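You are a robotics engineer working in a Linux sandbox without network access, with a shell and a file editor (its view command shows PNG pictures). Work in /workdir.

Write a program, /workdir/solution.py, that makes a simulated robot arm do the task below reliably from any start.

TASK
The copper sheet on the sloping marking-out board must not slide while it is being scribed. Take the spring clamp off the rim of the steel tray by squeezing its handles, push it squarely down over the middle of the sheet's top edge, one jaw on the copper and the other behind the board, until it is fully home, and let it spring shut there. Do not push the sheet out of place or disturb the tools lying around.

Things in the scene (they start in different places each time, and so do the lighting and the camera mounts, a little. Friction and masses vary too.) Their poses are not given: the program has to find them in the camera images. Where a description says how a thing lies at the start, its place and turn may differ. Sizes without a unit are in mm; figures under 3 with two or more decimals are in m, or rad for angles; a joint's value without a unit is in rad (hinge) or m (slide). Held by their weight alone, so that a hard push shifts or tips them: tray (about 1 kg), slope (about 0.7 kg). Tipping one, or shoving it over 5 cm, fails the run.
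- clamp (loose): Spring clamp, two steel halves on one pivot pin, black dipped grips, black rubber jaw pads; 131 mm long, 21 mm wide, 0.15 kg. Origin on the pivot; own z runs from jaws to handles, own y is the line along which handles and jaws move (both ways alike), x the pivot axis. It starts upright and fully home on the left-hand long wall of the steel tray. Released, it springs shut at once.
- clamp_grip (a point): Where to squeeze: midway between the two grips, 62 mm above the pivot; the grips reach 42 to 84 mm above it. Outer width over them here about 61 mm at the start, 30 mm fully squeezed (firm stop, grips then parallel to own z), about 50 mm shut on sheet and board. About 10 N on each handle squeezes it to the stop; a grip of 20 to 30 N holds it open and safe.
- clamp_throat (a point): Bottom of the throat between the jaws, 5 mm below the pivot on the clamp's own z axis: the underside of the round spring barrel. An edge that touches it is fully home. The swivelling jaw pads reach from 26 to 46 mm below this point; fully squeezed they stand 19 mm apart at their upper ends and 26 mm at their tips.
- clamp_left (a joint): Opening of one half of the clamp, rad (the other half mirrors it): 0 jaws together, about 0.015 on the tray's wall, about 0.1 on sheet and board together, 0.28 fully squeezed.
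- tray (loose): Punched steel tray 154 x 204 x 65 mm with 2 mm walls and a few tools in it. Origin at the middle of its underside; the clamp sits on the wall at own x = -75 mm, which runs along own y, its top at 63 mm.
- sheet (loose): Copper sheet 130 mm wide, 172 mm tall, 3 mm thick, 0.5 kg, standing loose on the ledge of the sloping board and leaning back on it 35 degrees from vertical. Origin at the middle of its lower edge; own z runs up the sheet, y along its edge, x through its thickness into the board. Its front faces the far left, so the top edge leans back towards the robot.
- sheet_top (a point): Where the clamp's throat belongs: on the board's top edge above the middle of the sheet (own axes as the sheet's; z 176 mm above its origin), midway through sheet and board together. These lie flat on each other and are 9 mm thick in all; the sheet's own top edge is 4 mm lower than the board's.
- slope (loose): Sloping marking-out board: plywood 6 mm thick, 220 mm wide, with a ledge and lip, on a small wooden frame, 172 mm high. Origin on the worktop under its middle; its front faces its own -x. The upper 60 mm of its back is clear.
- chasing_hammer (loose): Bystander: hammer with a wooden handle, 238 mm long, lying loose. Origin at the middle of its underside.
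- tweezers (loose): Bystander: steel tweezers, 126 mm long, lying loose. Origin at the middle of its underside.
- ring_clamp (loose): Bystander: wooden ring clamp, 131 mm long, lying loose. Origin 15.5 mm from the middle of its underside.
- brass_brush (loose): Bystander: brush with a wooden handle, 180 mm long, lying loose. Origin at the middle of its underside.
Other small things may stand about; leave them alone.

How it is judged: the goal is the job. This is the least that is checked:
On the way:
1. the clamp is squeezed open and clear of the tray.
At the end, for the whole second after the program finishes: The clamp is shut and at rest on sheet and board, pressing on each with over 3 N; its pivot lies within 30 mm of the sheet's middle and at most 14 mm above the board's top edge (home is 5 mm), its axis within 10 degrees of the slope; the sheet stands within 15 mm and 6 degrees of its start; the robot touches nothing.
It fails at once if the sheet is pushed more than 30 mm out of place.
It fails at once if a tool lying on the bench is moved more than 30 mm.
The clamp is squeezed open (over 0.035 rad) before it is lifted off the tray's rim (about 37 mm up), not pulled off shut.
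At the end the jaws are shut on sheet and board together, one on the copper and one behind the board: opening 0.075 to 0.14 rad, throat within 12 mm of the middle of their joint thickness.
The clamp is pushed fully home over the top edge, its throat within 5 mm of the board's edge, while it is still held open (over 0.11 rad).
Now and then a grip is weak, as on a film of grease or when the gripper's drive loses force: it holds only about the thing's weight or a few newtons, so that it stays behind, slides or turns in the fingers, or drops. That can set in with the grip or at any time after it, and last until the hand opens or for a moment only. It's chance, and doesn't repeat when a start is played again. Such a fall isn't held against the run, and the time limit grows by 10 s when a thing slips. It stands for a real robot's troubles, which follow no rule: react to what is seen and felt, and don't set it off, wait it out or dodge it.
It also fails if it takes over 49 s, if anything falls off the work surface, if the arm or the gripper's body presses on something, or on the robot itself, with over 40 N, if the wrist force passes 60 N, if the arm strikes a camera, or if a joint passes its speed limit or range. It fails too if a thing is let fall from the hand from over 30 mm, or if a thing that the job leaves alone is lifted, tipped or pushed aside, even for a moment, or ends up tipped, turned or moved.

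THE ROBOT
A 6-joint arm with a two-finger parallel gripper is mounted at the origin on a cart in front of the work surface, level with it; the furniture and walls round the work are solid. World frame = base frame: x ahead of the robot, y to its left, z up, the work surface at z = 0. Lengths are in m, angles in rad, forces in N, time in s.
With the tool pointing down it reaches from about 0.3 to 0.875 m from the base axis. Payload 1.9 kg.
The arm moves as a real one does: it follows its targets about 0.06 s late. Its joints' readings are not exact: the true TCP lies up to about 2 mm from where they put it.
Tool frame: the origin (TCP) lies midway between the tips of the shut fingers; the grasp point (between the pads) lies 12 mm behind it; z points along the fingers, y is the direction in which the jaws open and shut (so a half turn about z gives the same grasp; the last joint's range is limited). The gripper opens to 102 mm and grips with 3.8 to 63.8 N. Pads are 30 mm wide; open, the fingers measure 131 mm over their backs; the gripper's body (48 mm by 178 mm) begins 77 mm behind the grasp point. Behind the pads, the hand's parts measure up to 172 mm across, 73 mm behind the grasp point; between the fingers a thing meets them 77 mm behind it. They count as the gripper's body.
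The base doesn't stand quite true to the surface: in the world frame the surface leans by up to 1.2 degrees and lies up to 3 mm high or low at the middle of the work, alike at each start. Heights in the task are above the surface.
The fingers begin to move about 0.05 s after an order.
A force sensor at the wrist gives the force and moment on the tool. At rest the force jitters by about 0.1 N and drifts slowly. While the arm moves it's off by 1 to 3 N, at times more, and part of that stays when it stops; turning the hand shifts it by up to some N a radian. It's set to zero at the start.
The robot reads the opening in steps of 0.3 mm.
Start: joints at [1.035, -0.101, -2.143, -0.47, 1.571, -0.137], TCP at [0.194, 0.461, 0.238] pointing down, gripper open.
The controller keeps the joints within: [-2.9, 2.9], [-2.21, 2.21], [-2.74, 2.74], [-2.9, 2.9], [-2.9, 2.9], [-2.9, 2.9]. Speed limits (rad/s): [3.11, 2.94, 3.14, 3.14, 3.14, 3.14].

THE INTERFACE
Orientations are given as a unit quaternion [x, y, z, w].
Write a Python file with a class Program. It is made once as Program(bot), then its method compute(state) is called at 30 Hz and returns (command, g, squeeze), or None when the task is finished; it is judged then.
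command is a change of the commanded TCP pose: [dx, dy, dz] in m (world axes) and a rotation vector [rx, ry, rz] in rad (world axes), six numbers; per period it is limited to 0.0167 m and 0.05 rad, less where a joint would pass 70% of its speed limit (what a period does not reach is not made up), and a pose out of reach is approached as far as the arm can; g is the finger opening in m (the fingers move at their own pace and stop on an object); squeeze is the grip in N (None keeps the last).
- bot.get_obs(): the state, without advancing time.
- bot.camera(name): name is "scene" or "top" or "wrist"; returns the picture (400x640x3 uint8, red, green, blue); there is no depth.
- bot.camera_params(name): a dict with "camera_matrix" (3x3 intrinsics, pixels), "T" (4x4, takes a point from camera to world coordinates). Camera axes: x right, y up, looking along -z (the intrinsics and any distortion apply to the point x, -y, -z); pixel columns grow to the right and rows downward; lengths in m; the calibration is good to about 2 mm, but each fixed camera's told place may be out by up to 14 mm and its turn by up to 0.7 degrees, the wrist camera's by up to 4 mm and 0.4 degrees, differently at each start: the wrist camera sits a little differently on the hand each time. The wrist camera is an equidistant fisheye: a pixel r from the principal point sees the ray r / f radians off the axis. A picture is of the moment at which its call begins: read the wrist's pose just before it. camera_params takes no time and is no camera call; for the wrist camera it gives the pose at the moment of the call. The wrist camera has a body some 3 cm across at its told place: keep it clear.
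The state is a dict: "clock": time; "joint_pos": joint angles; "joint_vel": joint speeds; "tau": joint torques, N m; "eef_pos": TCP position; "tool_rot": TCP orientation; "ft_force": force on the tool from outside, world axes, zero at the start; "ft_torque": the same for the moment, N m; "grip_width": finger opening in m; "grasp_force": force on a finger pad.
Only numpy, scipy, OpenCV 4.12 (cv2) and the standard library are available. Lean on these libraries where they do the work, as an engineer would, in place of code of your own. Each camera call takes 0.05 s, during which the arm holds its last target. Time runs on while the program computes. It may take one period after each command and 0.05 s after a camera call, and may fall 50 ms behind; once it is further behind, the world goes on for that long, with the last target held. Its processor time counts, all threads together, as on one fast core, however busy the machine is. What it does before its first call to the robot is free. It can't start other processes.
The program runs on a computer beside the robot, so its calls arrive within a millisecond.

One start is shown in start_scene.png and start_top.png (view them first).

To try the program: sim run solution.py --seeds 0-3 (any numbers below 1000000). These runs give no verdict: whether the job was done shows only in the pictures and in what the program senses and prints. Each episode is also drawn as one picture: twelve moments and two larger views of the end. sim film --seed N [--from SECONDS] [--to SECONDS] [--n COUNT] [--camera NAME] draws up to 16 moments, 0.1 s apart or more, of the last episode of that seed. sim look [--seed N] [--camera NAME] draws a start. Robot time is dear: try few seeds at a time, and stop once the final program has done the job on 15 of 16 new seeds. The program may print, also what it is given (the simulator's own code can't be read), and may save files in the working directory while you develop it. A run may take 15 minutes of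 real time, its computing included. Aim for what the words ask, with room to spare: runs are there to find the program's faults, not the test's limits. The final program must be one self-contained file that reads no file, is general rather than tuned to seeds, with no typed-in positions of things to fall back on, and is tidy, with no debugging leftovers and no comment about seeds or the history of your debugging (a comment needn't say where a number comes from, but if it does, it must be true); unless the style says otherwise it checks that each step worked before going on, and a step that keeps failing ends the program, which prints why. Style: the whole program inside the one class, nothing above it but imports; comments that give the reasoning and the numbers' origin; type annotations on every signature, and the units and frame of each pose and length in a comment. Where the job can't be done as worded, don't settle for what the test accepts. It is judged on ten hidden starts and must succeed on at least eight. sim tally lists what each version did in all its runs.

View /workdir/start_scene.png

View /workdir/start_top.png

```bash
cd /workdir; ls -la; sim --help; sim run --help; sim look --help; sim film --help; nproc; python3 -c "import numpy, scipy, cv2; print(numpy.__version__, scipy.__version__, cv2.__version__)"
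```

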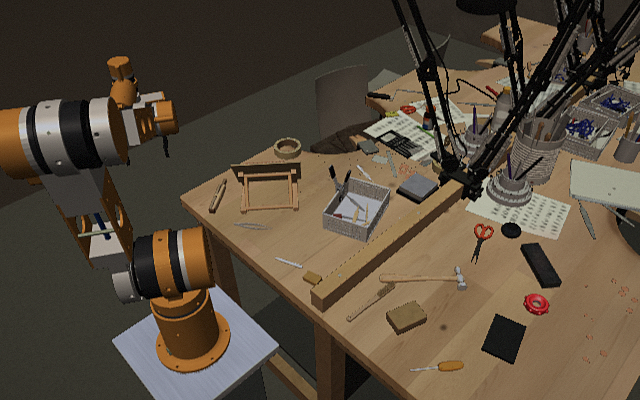

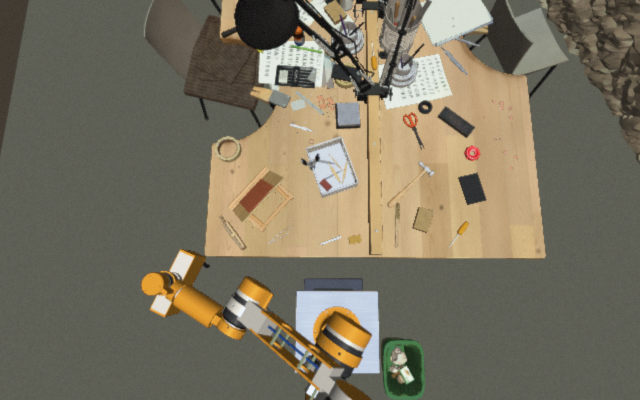

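```text
total 856
drwxr-xr-x  3 agent agent   4096 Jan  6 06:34 .
drwxr-xr-x 23 root  root    4096 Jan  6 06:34 ..
drwxr-xr-x  2 agent agent   4096 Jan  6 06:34 pics
-rw-r--r--  1 agent agent 457172 Jan  1  1970 start_scene.png
-rw-r--r--  1 agent agent 402145 Jan  1  1970 start_top.png
usage: sim [-h] {run,look,film,tally} ...

positional arguments:
  {run,look,film,tally}

options:
  -h, --help            show this help message and exit
usage: sim run [-h] [--seeds SEEDS] [--film] program

positional arguments:
  program

options:
  -h, --help     show this help message and exit
  --seeds SEEDS
  --film
usage: sim look [-h] [--seed SEED] [--camera CAMERA]

options:
  -h, --help       show this help message and exit
  --seed SEED
  --camera CAMERA
usage: sim film [-h] [--seed SEED] [--from START] [--to STOP] [--n N]
                [--camera CAMERA]

options:
  -h, --help       show this help message and exit
  --seed SEED
  --from START
  --to STOP
  --n N
  --camera CAMERA
4
2.3.5 1.16.1 4.12.0
```

```bash
cd /workdir; for s in 0 1 2 3 4 5; do sim look --seed $s --camera top; done; sim look --seed 0 --camera wrist; sim look --seed 0 --camera scene; ls pics; sim tally
```

```text
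picture: /workdir/pics/look_1.png
picture: /workdir/pics/look_2.png
picture: /workdir/pics/look_3.png
picture: /workdir/pics/look_4.png
picture: /workdir/pics/look_5.png
picture: /workdir/pics/look_6.png
picture: /workdir/pics/look_7.png
picture: /workdir/pics/look_8.png
look_1.png
look_2.png
look_3.png
look_4.png
look_5.png
look_6.png
look_7.png
look_8.png
no runs yet
```

```bash
cd /workdir; python3 -c "
import cv2,numpy as np
ims=[cv2.imread(f'pics/look_{i}.png') for i in range(1,7)]
print(ims[0].shape)
c=[cv2.resize(i[90:280,190:400],None,fx=3,fy=3,interpolation=cv2.INTER_CUBIC) for i in ims]
cv2.imwrite('m.png',np.vstack([np.hstack(c[:3]),np.hstack(c[3:])]))"
```

View /workdir/m.png

View /workdir/pics/look_7.png

```text
(400, 640, 3)
```

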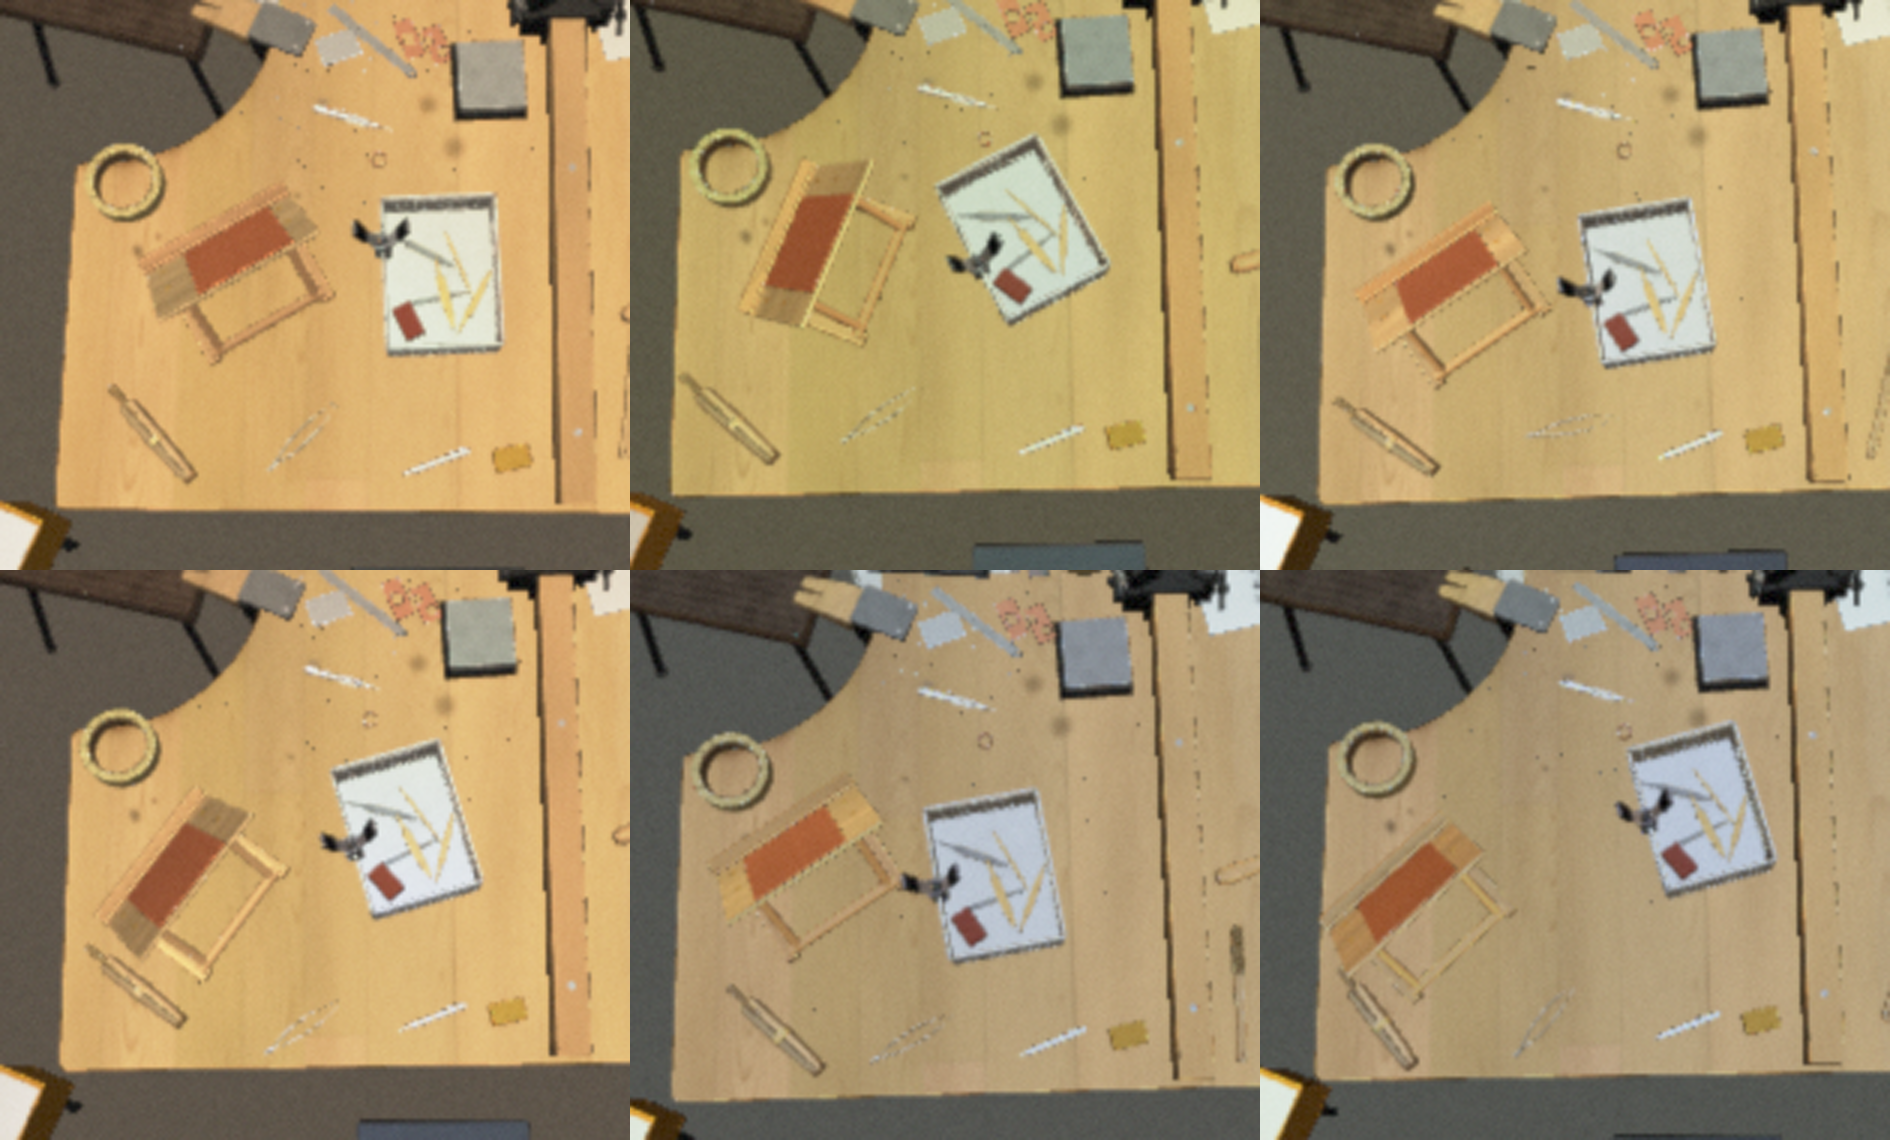

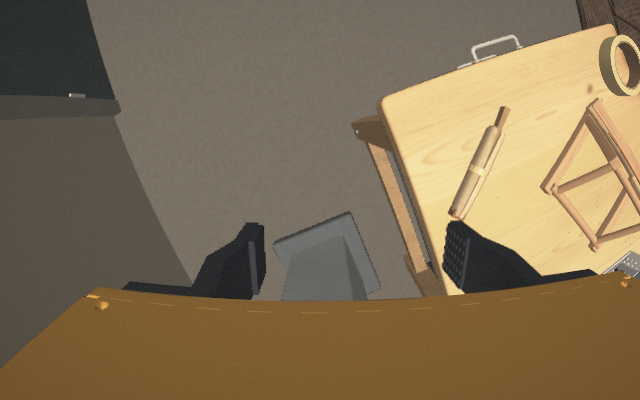

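```bash
cd /workdir; mkdir -p d; cat > p0.py <<'E'
import numpy as np, pickle, time
class Program:
    def __init__(s,bot):
        s.bot=bot
    def compute(s,st):
        np.set_printoptions(precision=4,suppress=True)
        print(st)
        o={'st':st}
        for n in ('top','scene','wrist'):
            p=s.bot.camera_params(n); print(n,p)
            o[n]=(s.bot.camera(n),p)
        pickle.dump(o,open('/workdir/d/p0.pkl','wb'))
        return None
E
sim run p0.py --seeds 0; ls d pics
```

```text
seed 0: ran (1.45 s)
  peaks (forces smoothed over 0.04 s; joint_speed as a share of its limit): {'wrist_N': 0.02, 'joint_speed': 0.0}
  printed:
    {'clock': 0.0, 'joint_pos': array([ 1.035 , -0.1009, -2.1434, -0.4698,  1.5708, -0.137 ]), 'joint_vel': array([ 0.0015, -0.0008, -0.0029, -0.0016, -0.0026, -0.0002]), 'tau': array([  0.125 , -15.3132,  19.3381,  -4.5111,   0.0172,   0.0023]), 'eef_pos': array([0.1939, 0.4603, 0.2377]), 'tool_rot': array([ 0.8332,  0.553 , -0.0008,  0.0004]), 'ft_force': array([0., 0., 0.]), 'ft_torque': array([-0.    , -0.0005,  0.0003]), 'grasp_force': 0.0, 'grip_width': 0.10207000000000001}
    top {'camera_matrix': array([[354.829 ,   0.    , 325.3725],
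           [  0.    , 354.829 , 197.6701],
           [  0.    ,   0.    ,   1.    ]]), 'T': array([[-0.0031,  0.984 , -0.1784,  0.2793],
           [-0.9999, -0.0003,  0.0161,  0.0905],
           [ 0.0158,  0.1784,  0.9838,  1.4173],
           [ 0.    ,  0.    ,  0.    ,  1.    ]])}
    scene {'camera_matrix': array([[476.6828,   0.    , 321.5968],
           [  0.    , 476.6828, 206.0363],
           [  0.    ,   0.    ,   1.    ]]), 'T': array([[ 0.7286,  0.4645, -0.5034, -0.2161],
           [-0.6847,  0.4752, -0.5526, -0.7276],
           [-0.0174,  0.7473,  0.6643,  1.0475],
           [ 0.    ,  0.    ,  0.    ,  1.    ]])}
    wrist {'camera_matrix': array([[330.5226,   0.    , 319.9116],
           [  0.    , 330.5226, 198.0401],
           [  0.    ,   0.    ,   1.    ]]), 'T': array([[ 0.9214,  0.378 ,  0.0901,  0.204 ],
           [-0.3886,  0.8966,  0.2124,  0.5285],
           [-0.0005, -0.2308,  0.973 ,  0.4084],
           [ 0.    ,  0.    ,  0.    ,  1.    ]])}
1 run
d:
p0.pkl

pics:
look_1.png
look_2.png
look_3.png
look_4.png
look_5.png
look_6.png
look_7.png
look_8.png
```

```bash
cd /workdir; cat > t1.py <<'E'
import cv2,numpy as np,pickle
ims=[cv2.imread(f'pics/look_{i}.png') for i in range(1,7)]+[cv2.imread('start_top.png')]
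rows=[]
for im in ims:
    f=cv2.GaussianBlur(im,(0,0),0.8).astype(np.float32)+4
    a=np.log(f[...,2]/f[...,1]); 
    c=a[60:280,190:500]
    print(np.median(c))
    rows.append(cv2.resize(np.clip(c*255,0,255).astype(np.uint8),None,fx=2,fy=2))
rows.append(rows[0]*0);rows.append(rows[0]*0)
cv2.imwrite('m.png',np.vstack([np.hstack(rows[i:i+3]) for i in (0,3,6)]))
o=pickle.load(open('d/p0.pkl','rb'))
K=o['top'][1]['camera_matrix'];T=o['top'][1]['T']
def bp(u,v,z):
    d=T[:3,:3]@np.array([(u-K[0,2])/K[0,0],-(v-K[1,2])/K[0,0],-1]);return T[:3,3]+d*(z-T[2,3])/d[2]
print(bp(190+235/3,90+248/3,.1),bp(190+382/3,90+232/3,.14),bp(190+55/3,90+505/3,0),bp(375,200,0),bp(190+490/3,90+80/3,0))
E
python3 t1.py
```

View /workdir/m.png

```text
0.21357414
0.12036364
0.14458127
0.19035377
0.13554548
0.12188979
0.13851888
[0.6151348  0.28617295 0.1       ] [0.62549735 0.09915477 0.14      ] [0.2949101  0.52671144 0.        ] [ 0.52664726 -0.13434592  0.        ] [ 8.85430866e-01 -5.23409759e-02 -2.22044605e-16]
```

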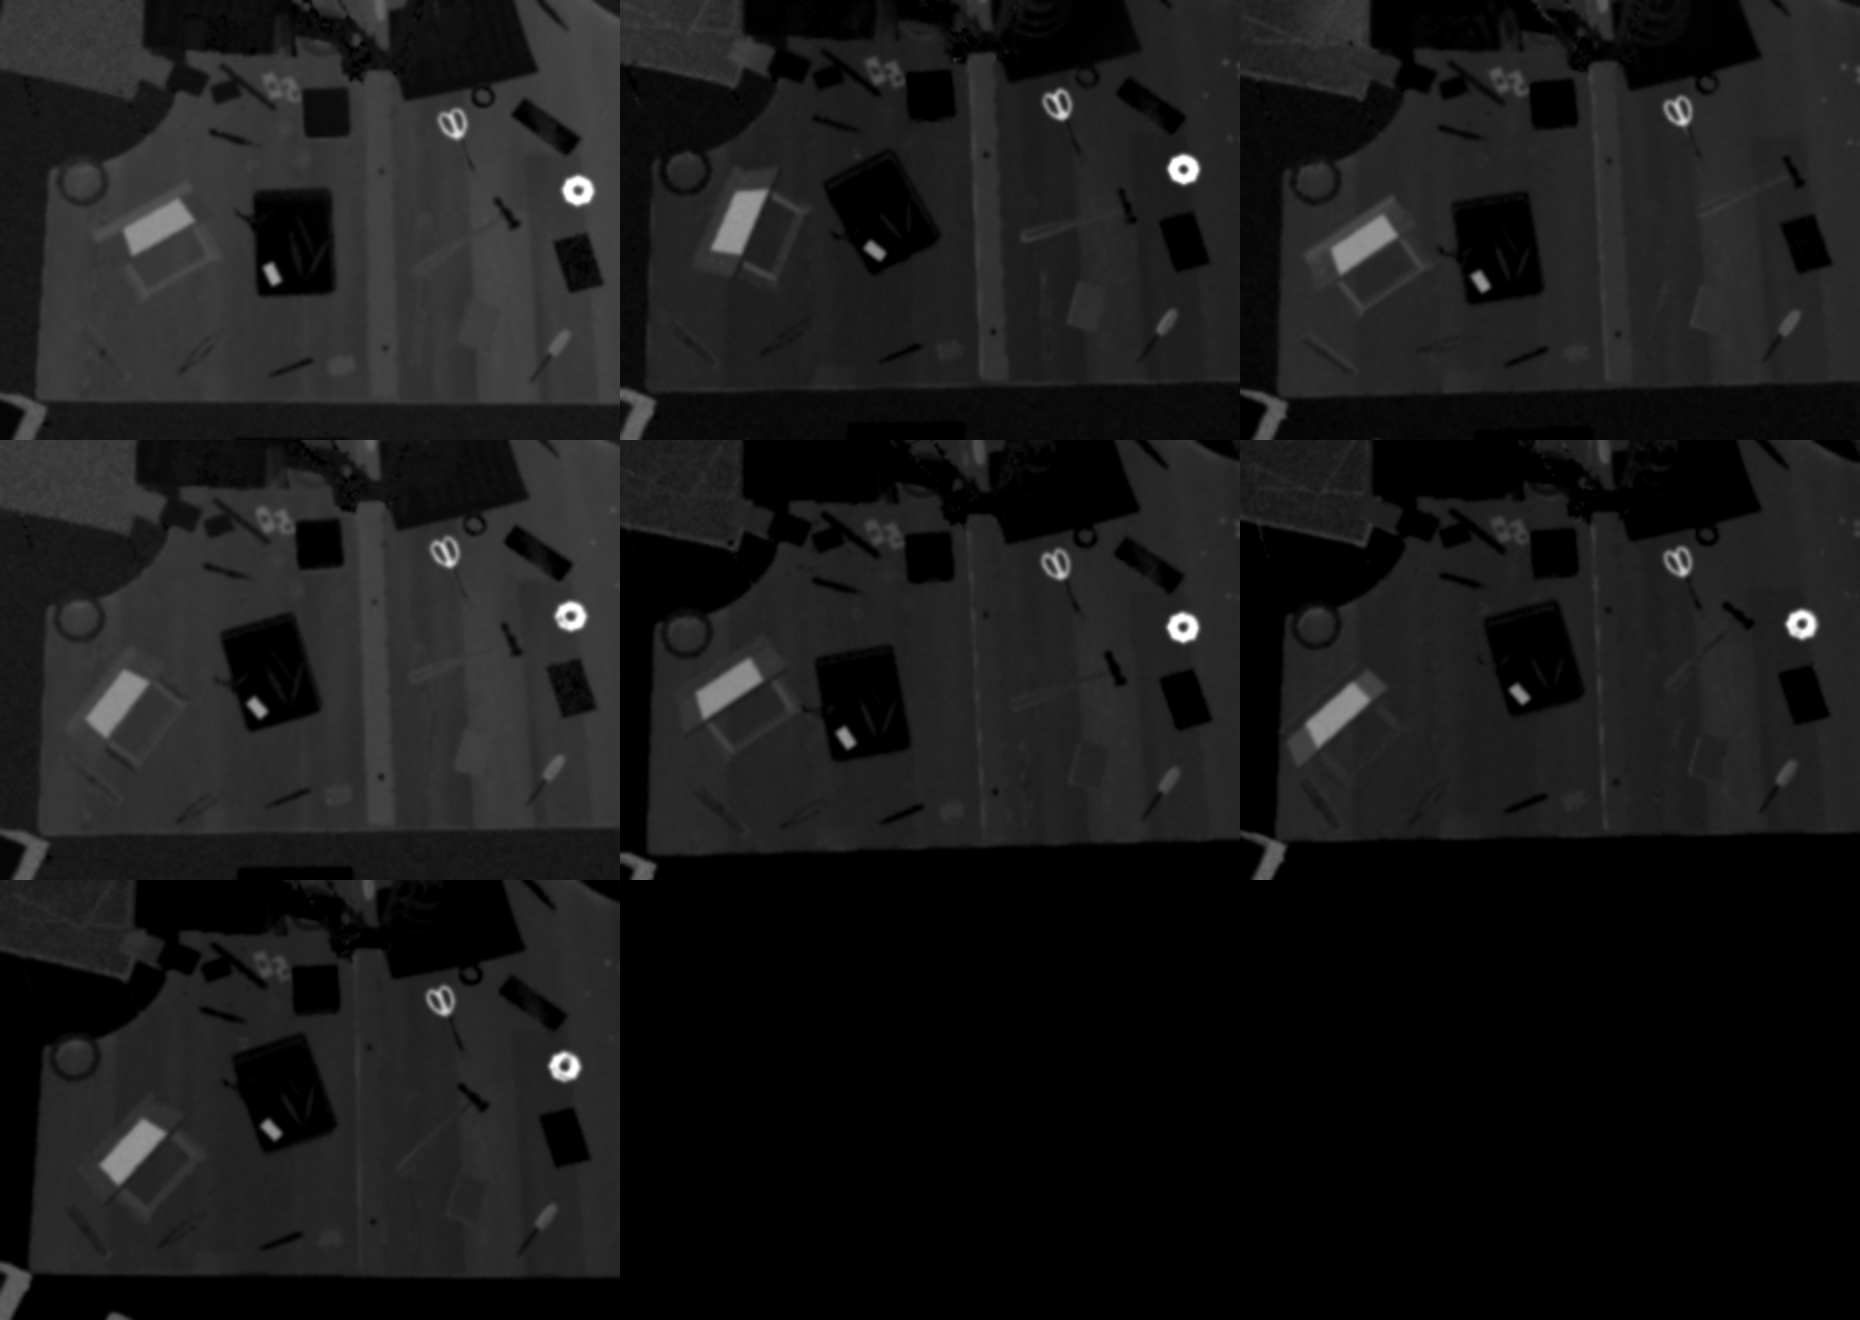

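```bash
cd /workdir; cat > p1.py <<'E'
import numpy as np, pickle, cv2, time
from scipy.spatial.transform import Rotation as Rot
class Program:
    def __init__(s,bot):
        s.bot=bot; s.gen=s.run(); s.g=0.102; s.sq=None; s.rec=[]
    def compute(s,st):
        s.st=st
        c=next(s.gen,None)
        if c is None:
            pickle.dump(s.rec,open(f'/workdir/d/p1_{int(time.time()*10)}.pkl','wb')); return None
        return c,s.g,s.sq
    def shot(s,n,tag=''):
        st=s.bot.get_obs(); p=s.bot.camera_params(n); im=s.bot.camera(n)
        s.rec.append(dict(n=n,tag=tag,st=st,K=p['camera_matrix'],T=p['T'],im=im)); return im,p['camera_matrix'],p['T']
    def move(s,p,R,v=0.35,w=1.1):
        p0,R0=s.p,s.R; rv=(R*R0.inv()).as_rotvec()
        n=int(max(np.linalg.norm(p-p0)/v,np.linalg.norm(rv)/w,0.3)*1.5*30)+1
        a0=0
        for i in range(1,n+1):
            t=i/n; a=t*t*(3-2*t)
            yield np.r_[(p-p0),rv]*(a-a0); a0=a
        s.p,s.R=p,R
        for i in range(8): yield np.zeros(6)
        print('err',(s.st['eef_pos']-p).round(4),(Rot.from_quat(s.st['tool_rot'])*R.inv()).as_rotvec().round(4),s.st['joint_pos'].round(2),s.st['ft_force'].round(2),round(s.st['clock'],1))
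    def run(s):
        s.p=s.st['eef_pos'].copy(); s.R=Rot.from_quat(s.st['tool_rot'])
        im,K,T=s.shot('top'); s.shot('scene'); s.shot('wrist','start')
        def bp(uv,z):
            uv=np.atleast_2d(uv)
            d=np.c_[(uv[:,0]-K[0,2])/K[0,0],-(uv[:,1]-K[1,2])/K[0,0],-np.ones(len(uv))]@T[:3,:3].T
            return T[:3,3]+d*((z-T[2,3])/d[:,2])[:,None]
        f=np.log(cv2.GaussianBlur(im,(0,0),0.8).astype(np.float32)+4)
        vv,uu=np.mgrid[:400,:640]; W=bp(np.c_[uu.ravel(),vv.ravel()],0.05).reshape(400,640,3)
        roi=(W[...,0]>0.33)&(W[...,0]<0.83)&(W[...,1]>-0.12)&(W[...,1]<0.5)
        rg=f[...,0]-f[...,1]; rb=f[...,0]-f[...,2]
        def big(m):
            n,l,stt,_=cv2.connectedComponentsWithStats(m.astype(np.uint8)); k=1+np.argmax(stt[1:,4]); return l==k
        cu=big(roi&(rg>np.median(rg[roi])+0.22))
        P=bp(np.argwhere(cu)[:,::-1],0.1)[:,:2]
        (cx,cy),(a,b),ang=cv2.minAreaRect(P.astype(np.float32)); ang=np.radians(ang+(90 if a<b else 0))
        e=np.array([np.cos(ang),np.sin(ang),0]); e*=np.sign(e[0]-e[1]); nrm=np.array([-e[1],e[0],0])
        top=np.array([cx,cy,0.172])-0.045*nrm
        tr=big(cv2.morphologyEx((roi&(rb<np.median(rb[roi])-0.3)&(f[...,1]>np.log(60))).astype(np.uint8),cv2.MORPH_OPEN,np.ones((3,3))))
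        P=bp(np.argwhere(tr)[:,::-1],0.05)[:,:2]
        (tx,ty),(a,b),ang=cv2.minAreaRect(P.astype(np.float32)); ang=np.radians(ang+(90 if a<b else 0))
        w=np.array([np.cos(ang),np.sin(ang),0]); w*=np.sign(w[0]); l=np.array([-w[1],w[0],0])
        D=bp(np.argwhere(f.max(2)<np.log(55))[:,::-1],0.135); r=D-[tx,ty,0]-0.075*l
        D=D[(abs(r@l)<0.05)&(abs(r@w)<0.09)]; c=D.mean(0)
        print(top,e,(tx,ty,a,b),w,c,len(D))
        def down(x): return Rot.from_matrix(np.c_[x,np.cross([0,0,-1],x),[0,0,-1]])
        Z=np.array([0,0,1.])
        yield from s.move(top+0.0*nrm+0.08*Z,down(nrm)); s.shot('wrist','sheet_n')
        yield from s.move(top+0.06*nrm+0.06*Z-0.03*e,down(e)); s.shot('wrist','sheet_e')
        up=np.cos(np.radians(35))*Z-np.sin(np.radians(35))*nrm
        Ri=Rot.from_matrix(np.c_[e,np.cross(-up,e),-up])
        yield from s.move(top+0.125*up,Ri); s.shot('wrist','sheet_ins')
        yield from s.move(np.r_[c[:2],0.26],down(w)); s.shot('wrist','clamp_hi')
        yield from s.move(np.r_[c[:2],0.18],down(w)); s.shot('wrist','clamp_lo')
        yield from s.move(np.r_[c[:2],0.18]+0.06*w,down(w)); s.shot('wrist','clamp_far')
        yield from s.move(np.r_[c[:2],0.18],down(l)); s.shot('wrist','clamp_90')
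        s.g=0.03
        for i in range(30):
            yield np.zeros(6)
            if i%3==0: print(round(s.st['grip_width'],4),end=' ')
        s.shot('wrist','shut')
E
sim run p1.py --seeds 0-1; ls d
```

```text
seed 0: ran (14.35 s)
  peaks (forces smoothed over 0.04 s; joint_speed as a share of its limit): {'wrist_N': 2.03, 'joint_speed': 0.62}
  printed:
    [0.57708854 0.2645384  0.172     ] [ 0.51245175 -0.85871602 -0.        ] (0.5962288975715637, 0.03048386052250862, 0.21459192037582397, 0.16979745030403137) [0.99936877 0.03552555 0.        ] [0.6265763  0.11682774 0.135     ] 5
    err [0.0002 0.0002 0.0011] [ 0.0007 -0.0022 -0.0002] [ 0.32  0.25 -1.72 -0.4   1.57 -0.22] [ 0.56 -0.1  -0.05] 2.3
    err [0.0001 0.0005 0.0008] [-0.0014 -0.0007  0.0001] [ 0.38  0.42 -1.54 -0.4   1.57  1.42] [ 0.46 -2.42 -0.03] 4.8
    err [0.0005 0.0006 0.0011] [-0.0014 -0.0007 -0.0012] [ 0.22  0.09 -2.41 -1.51  1.75  1.31] [ 0.87 -2.22  0.18] 5.9
    err [0.0004 0.0009 0.0011] [ 0.0002 -0.0026  0.0007] [ 0.08  0.25 -1.7  -0.38  1.57  0.04] [ 1.03 -0.59  0.06] 7.9
    err [0.0006 0.0005 0.0025] [ 0.0001 -0.0045  0.0001] [ 0.08  0.35 -1.81 -0.59  1.57  0.04] [ 1.01 -1.28 -0.03] 8.7
    err [0.0008 0.0002 0.0028] [ 0.0001 -0.0054 -0.0004] [ 0.07  0.5  -1.59 -0.52  1.57  0.04] [ 0.97 -1.3   0.37] 9.5
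    err [0.0002 0.0002 0.0012] [ 0.0016 -0.0006 -0.0002] [ 0.08  0.36 -1.8  -0.59  1.57 -1.53] [-0.17 -0.08 -0.25] 11.9
    0.1021 0.0879 0.0599 0.0353 0.0308 0.0301 0.0301 0.0301 0.0301 0.0301 
seed 1: ran (14.02 s)
  peaks (forces smoothed over 0.04 s; joint_speed as a share of its limit): {'wrist_N': 2.02, 'joint_speed': 0.37}
  printed:
    [0.57017889 0.3050999  0.172     ] [ 0.92561445 -0.37846781 -0.        ] (0.6070879697799683, 0.08483663946390152, 0.21172714233398438, 0.17078866064548492) [0.88822873 0.45940149 0.        ] [0.5594656  0.12887073 0.135     ] 10
    err [0.0004 0.0003 0.0014] [ 0.0019 -0.0019 -0.0002] [ 0.39  0.28 -1.68 -0.39  1.57 -0.8 ] [ 0.13  0.36 -0.23] 2.2
    err [-0.0001  0.0005  0.0008] [-0.0009 -0.0012  0.0004] [ 0.48  0.38 -1.6  -0.41  1.57  0.87] [-1.25 -0.03 -0.18] 4.7
    err [-0.0001  0.0015  0.0006] [-0.001  -0.0009  0.0008] [ 0.09  0.07 -2.21 -1.03  2.1   0.56] [-1.57  0.1  -0.87] 5.8
    err [0.0002 0.0012 0.0008] [ 0.0009 -0.002   0.0013] [ 0.11  0.08 -1.9  -0.41  1.57 -0.37] [-0.82 -0.1   0.07] 7.6
    err [0.0007 0.0007 0.0024] [ 0.001  -0.0046  0.0003] [ 0.11  0.2  -2.01 -0.65  1.57 -0.37] [-0.76 -0.1   0.36] 8.3
    err [0.0009 0.0002 0.0027] [ 0.001  -0.0053 -0.0003] [ 0.14  0.34 -1.82 -0.6   1.57 -0.34] [-0.78 -0.14  0.4 ] 9.1
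    err [0.0001 0.0005 0.0012] [0.0016 0.0001 0.0003] [ 0.11  0.2  -2.01 -0.64  1.57 -1.94] [ 0.35  0.72 -0.02] 11.6
    0.1021 0.0879 0.0599 0.0353 0.0308 0.0301 0.0301 0.0301 0.0301 0.0301 
seed 0 drawn, picture: /workdir/pics/film_3_0.png
seed 1 drawn, picture: /workdir/pics/film_3_1.png
2 run
p0.pkl
p1_17992174475.pkl
p1_17992174482.pkl
```

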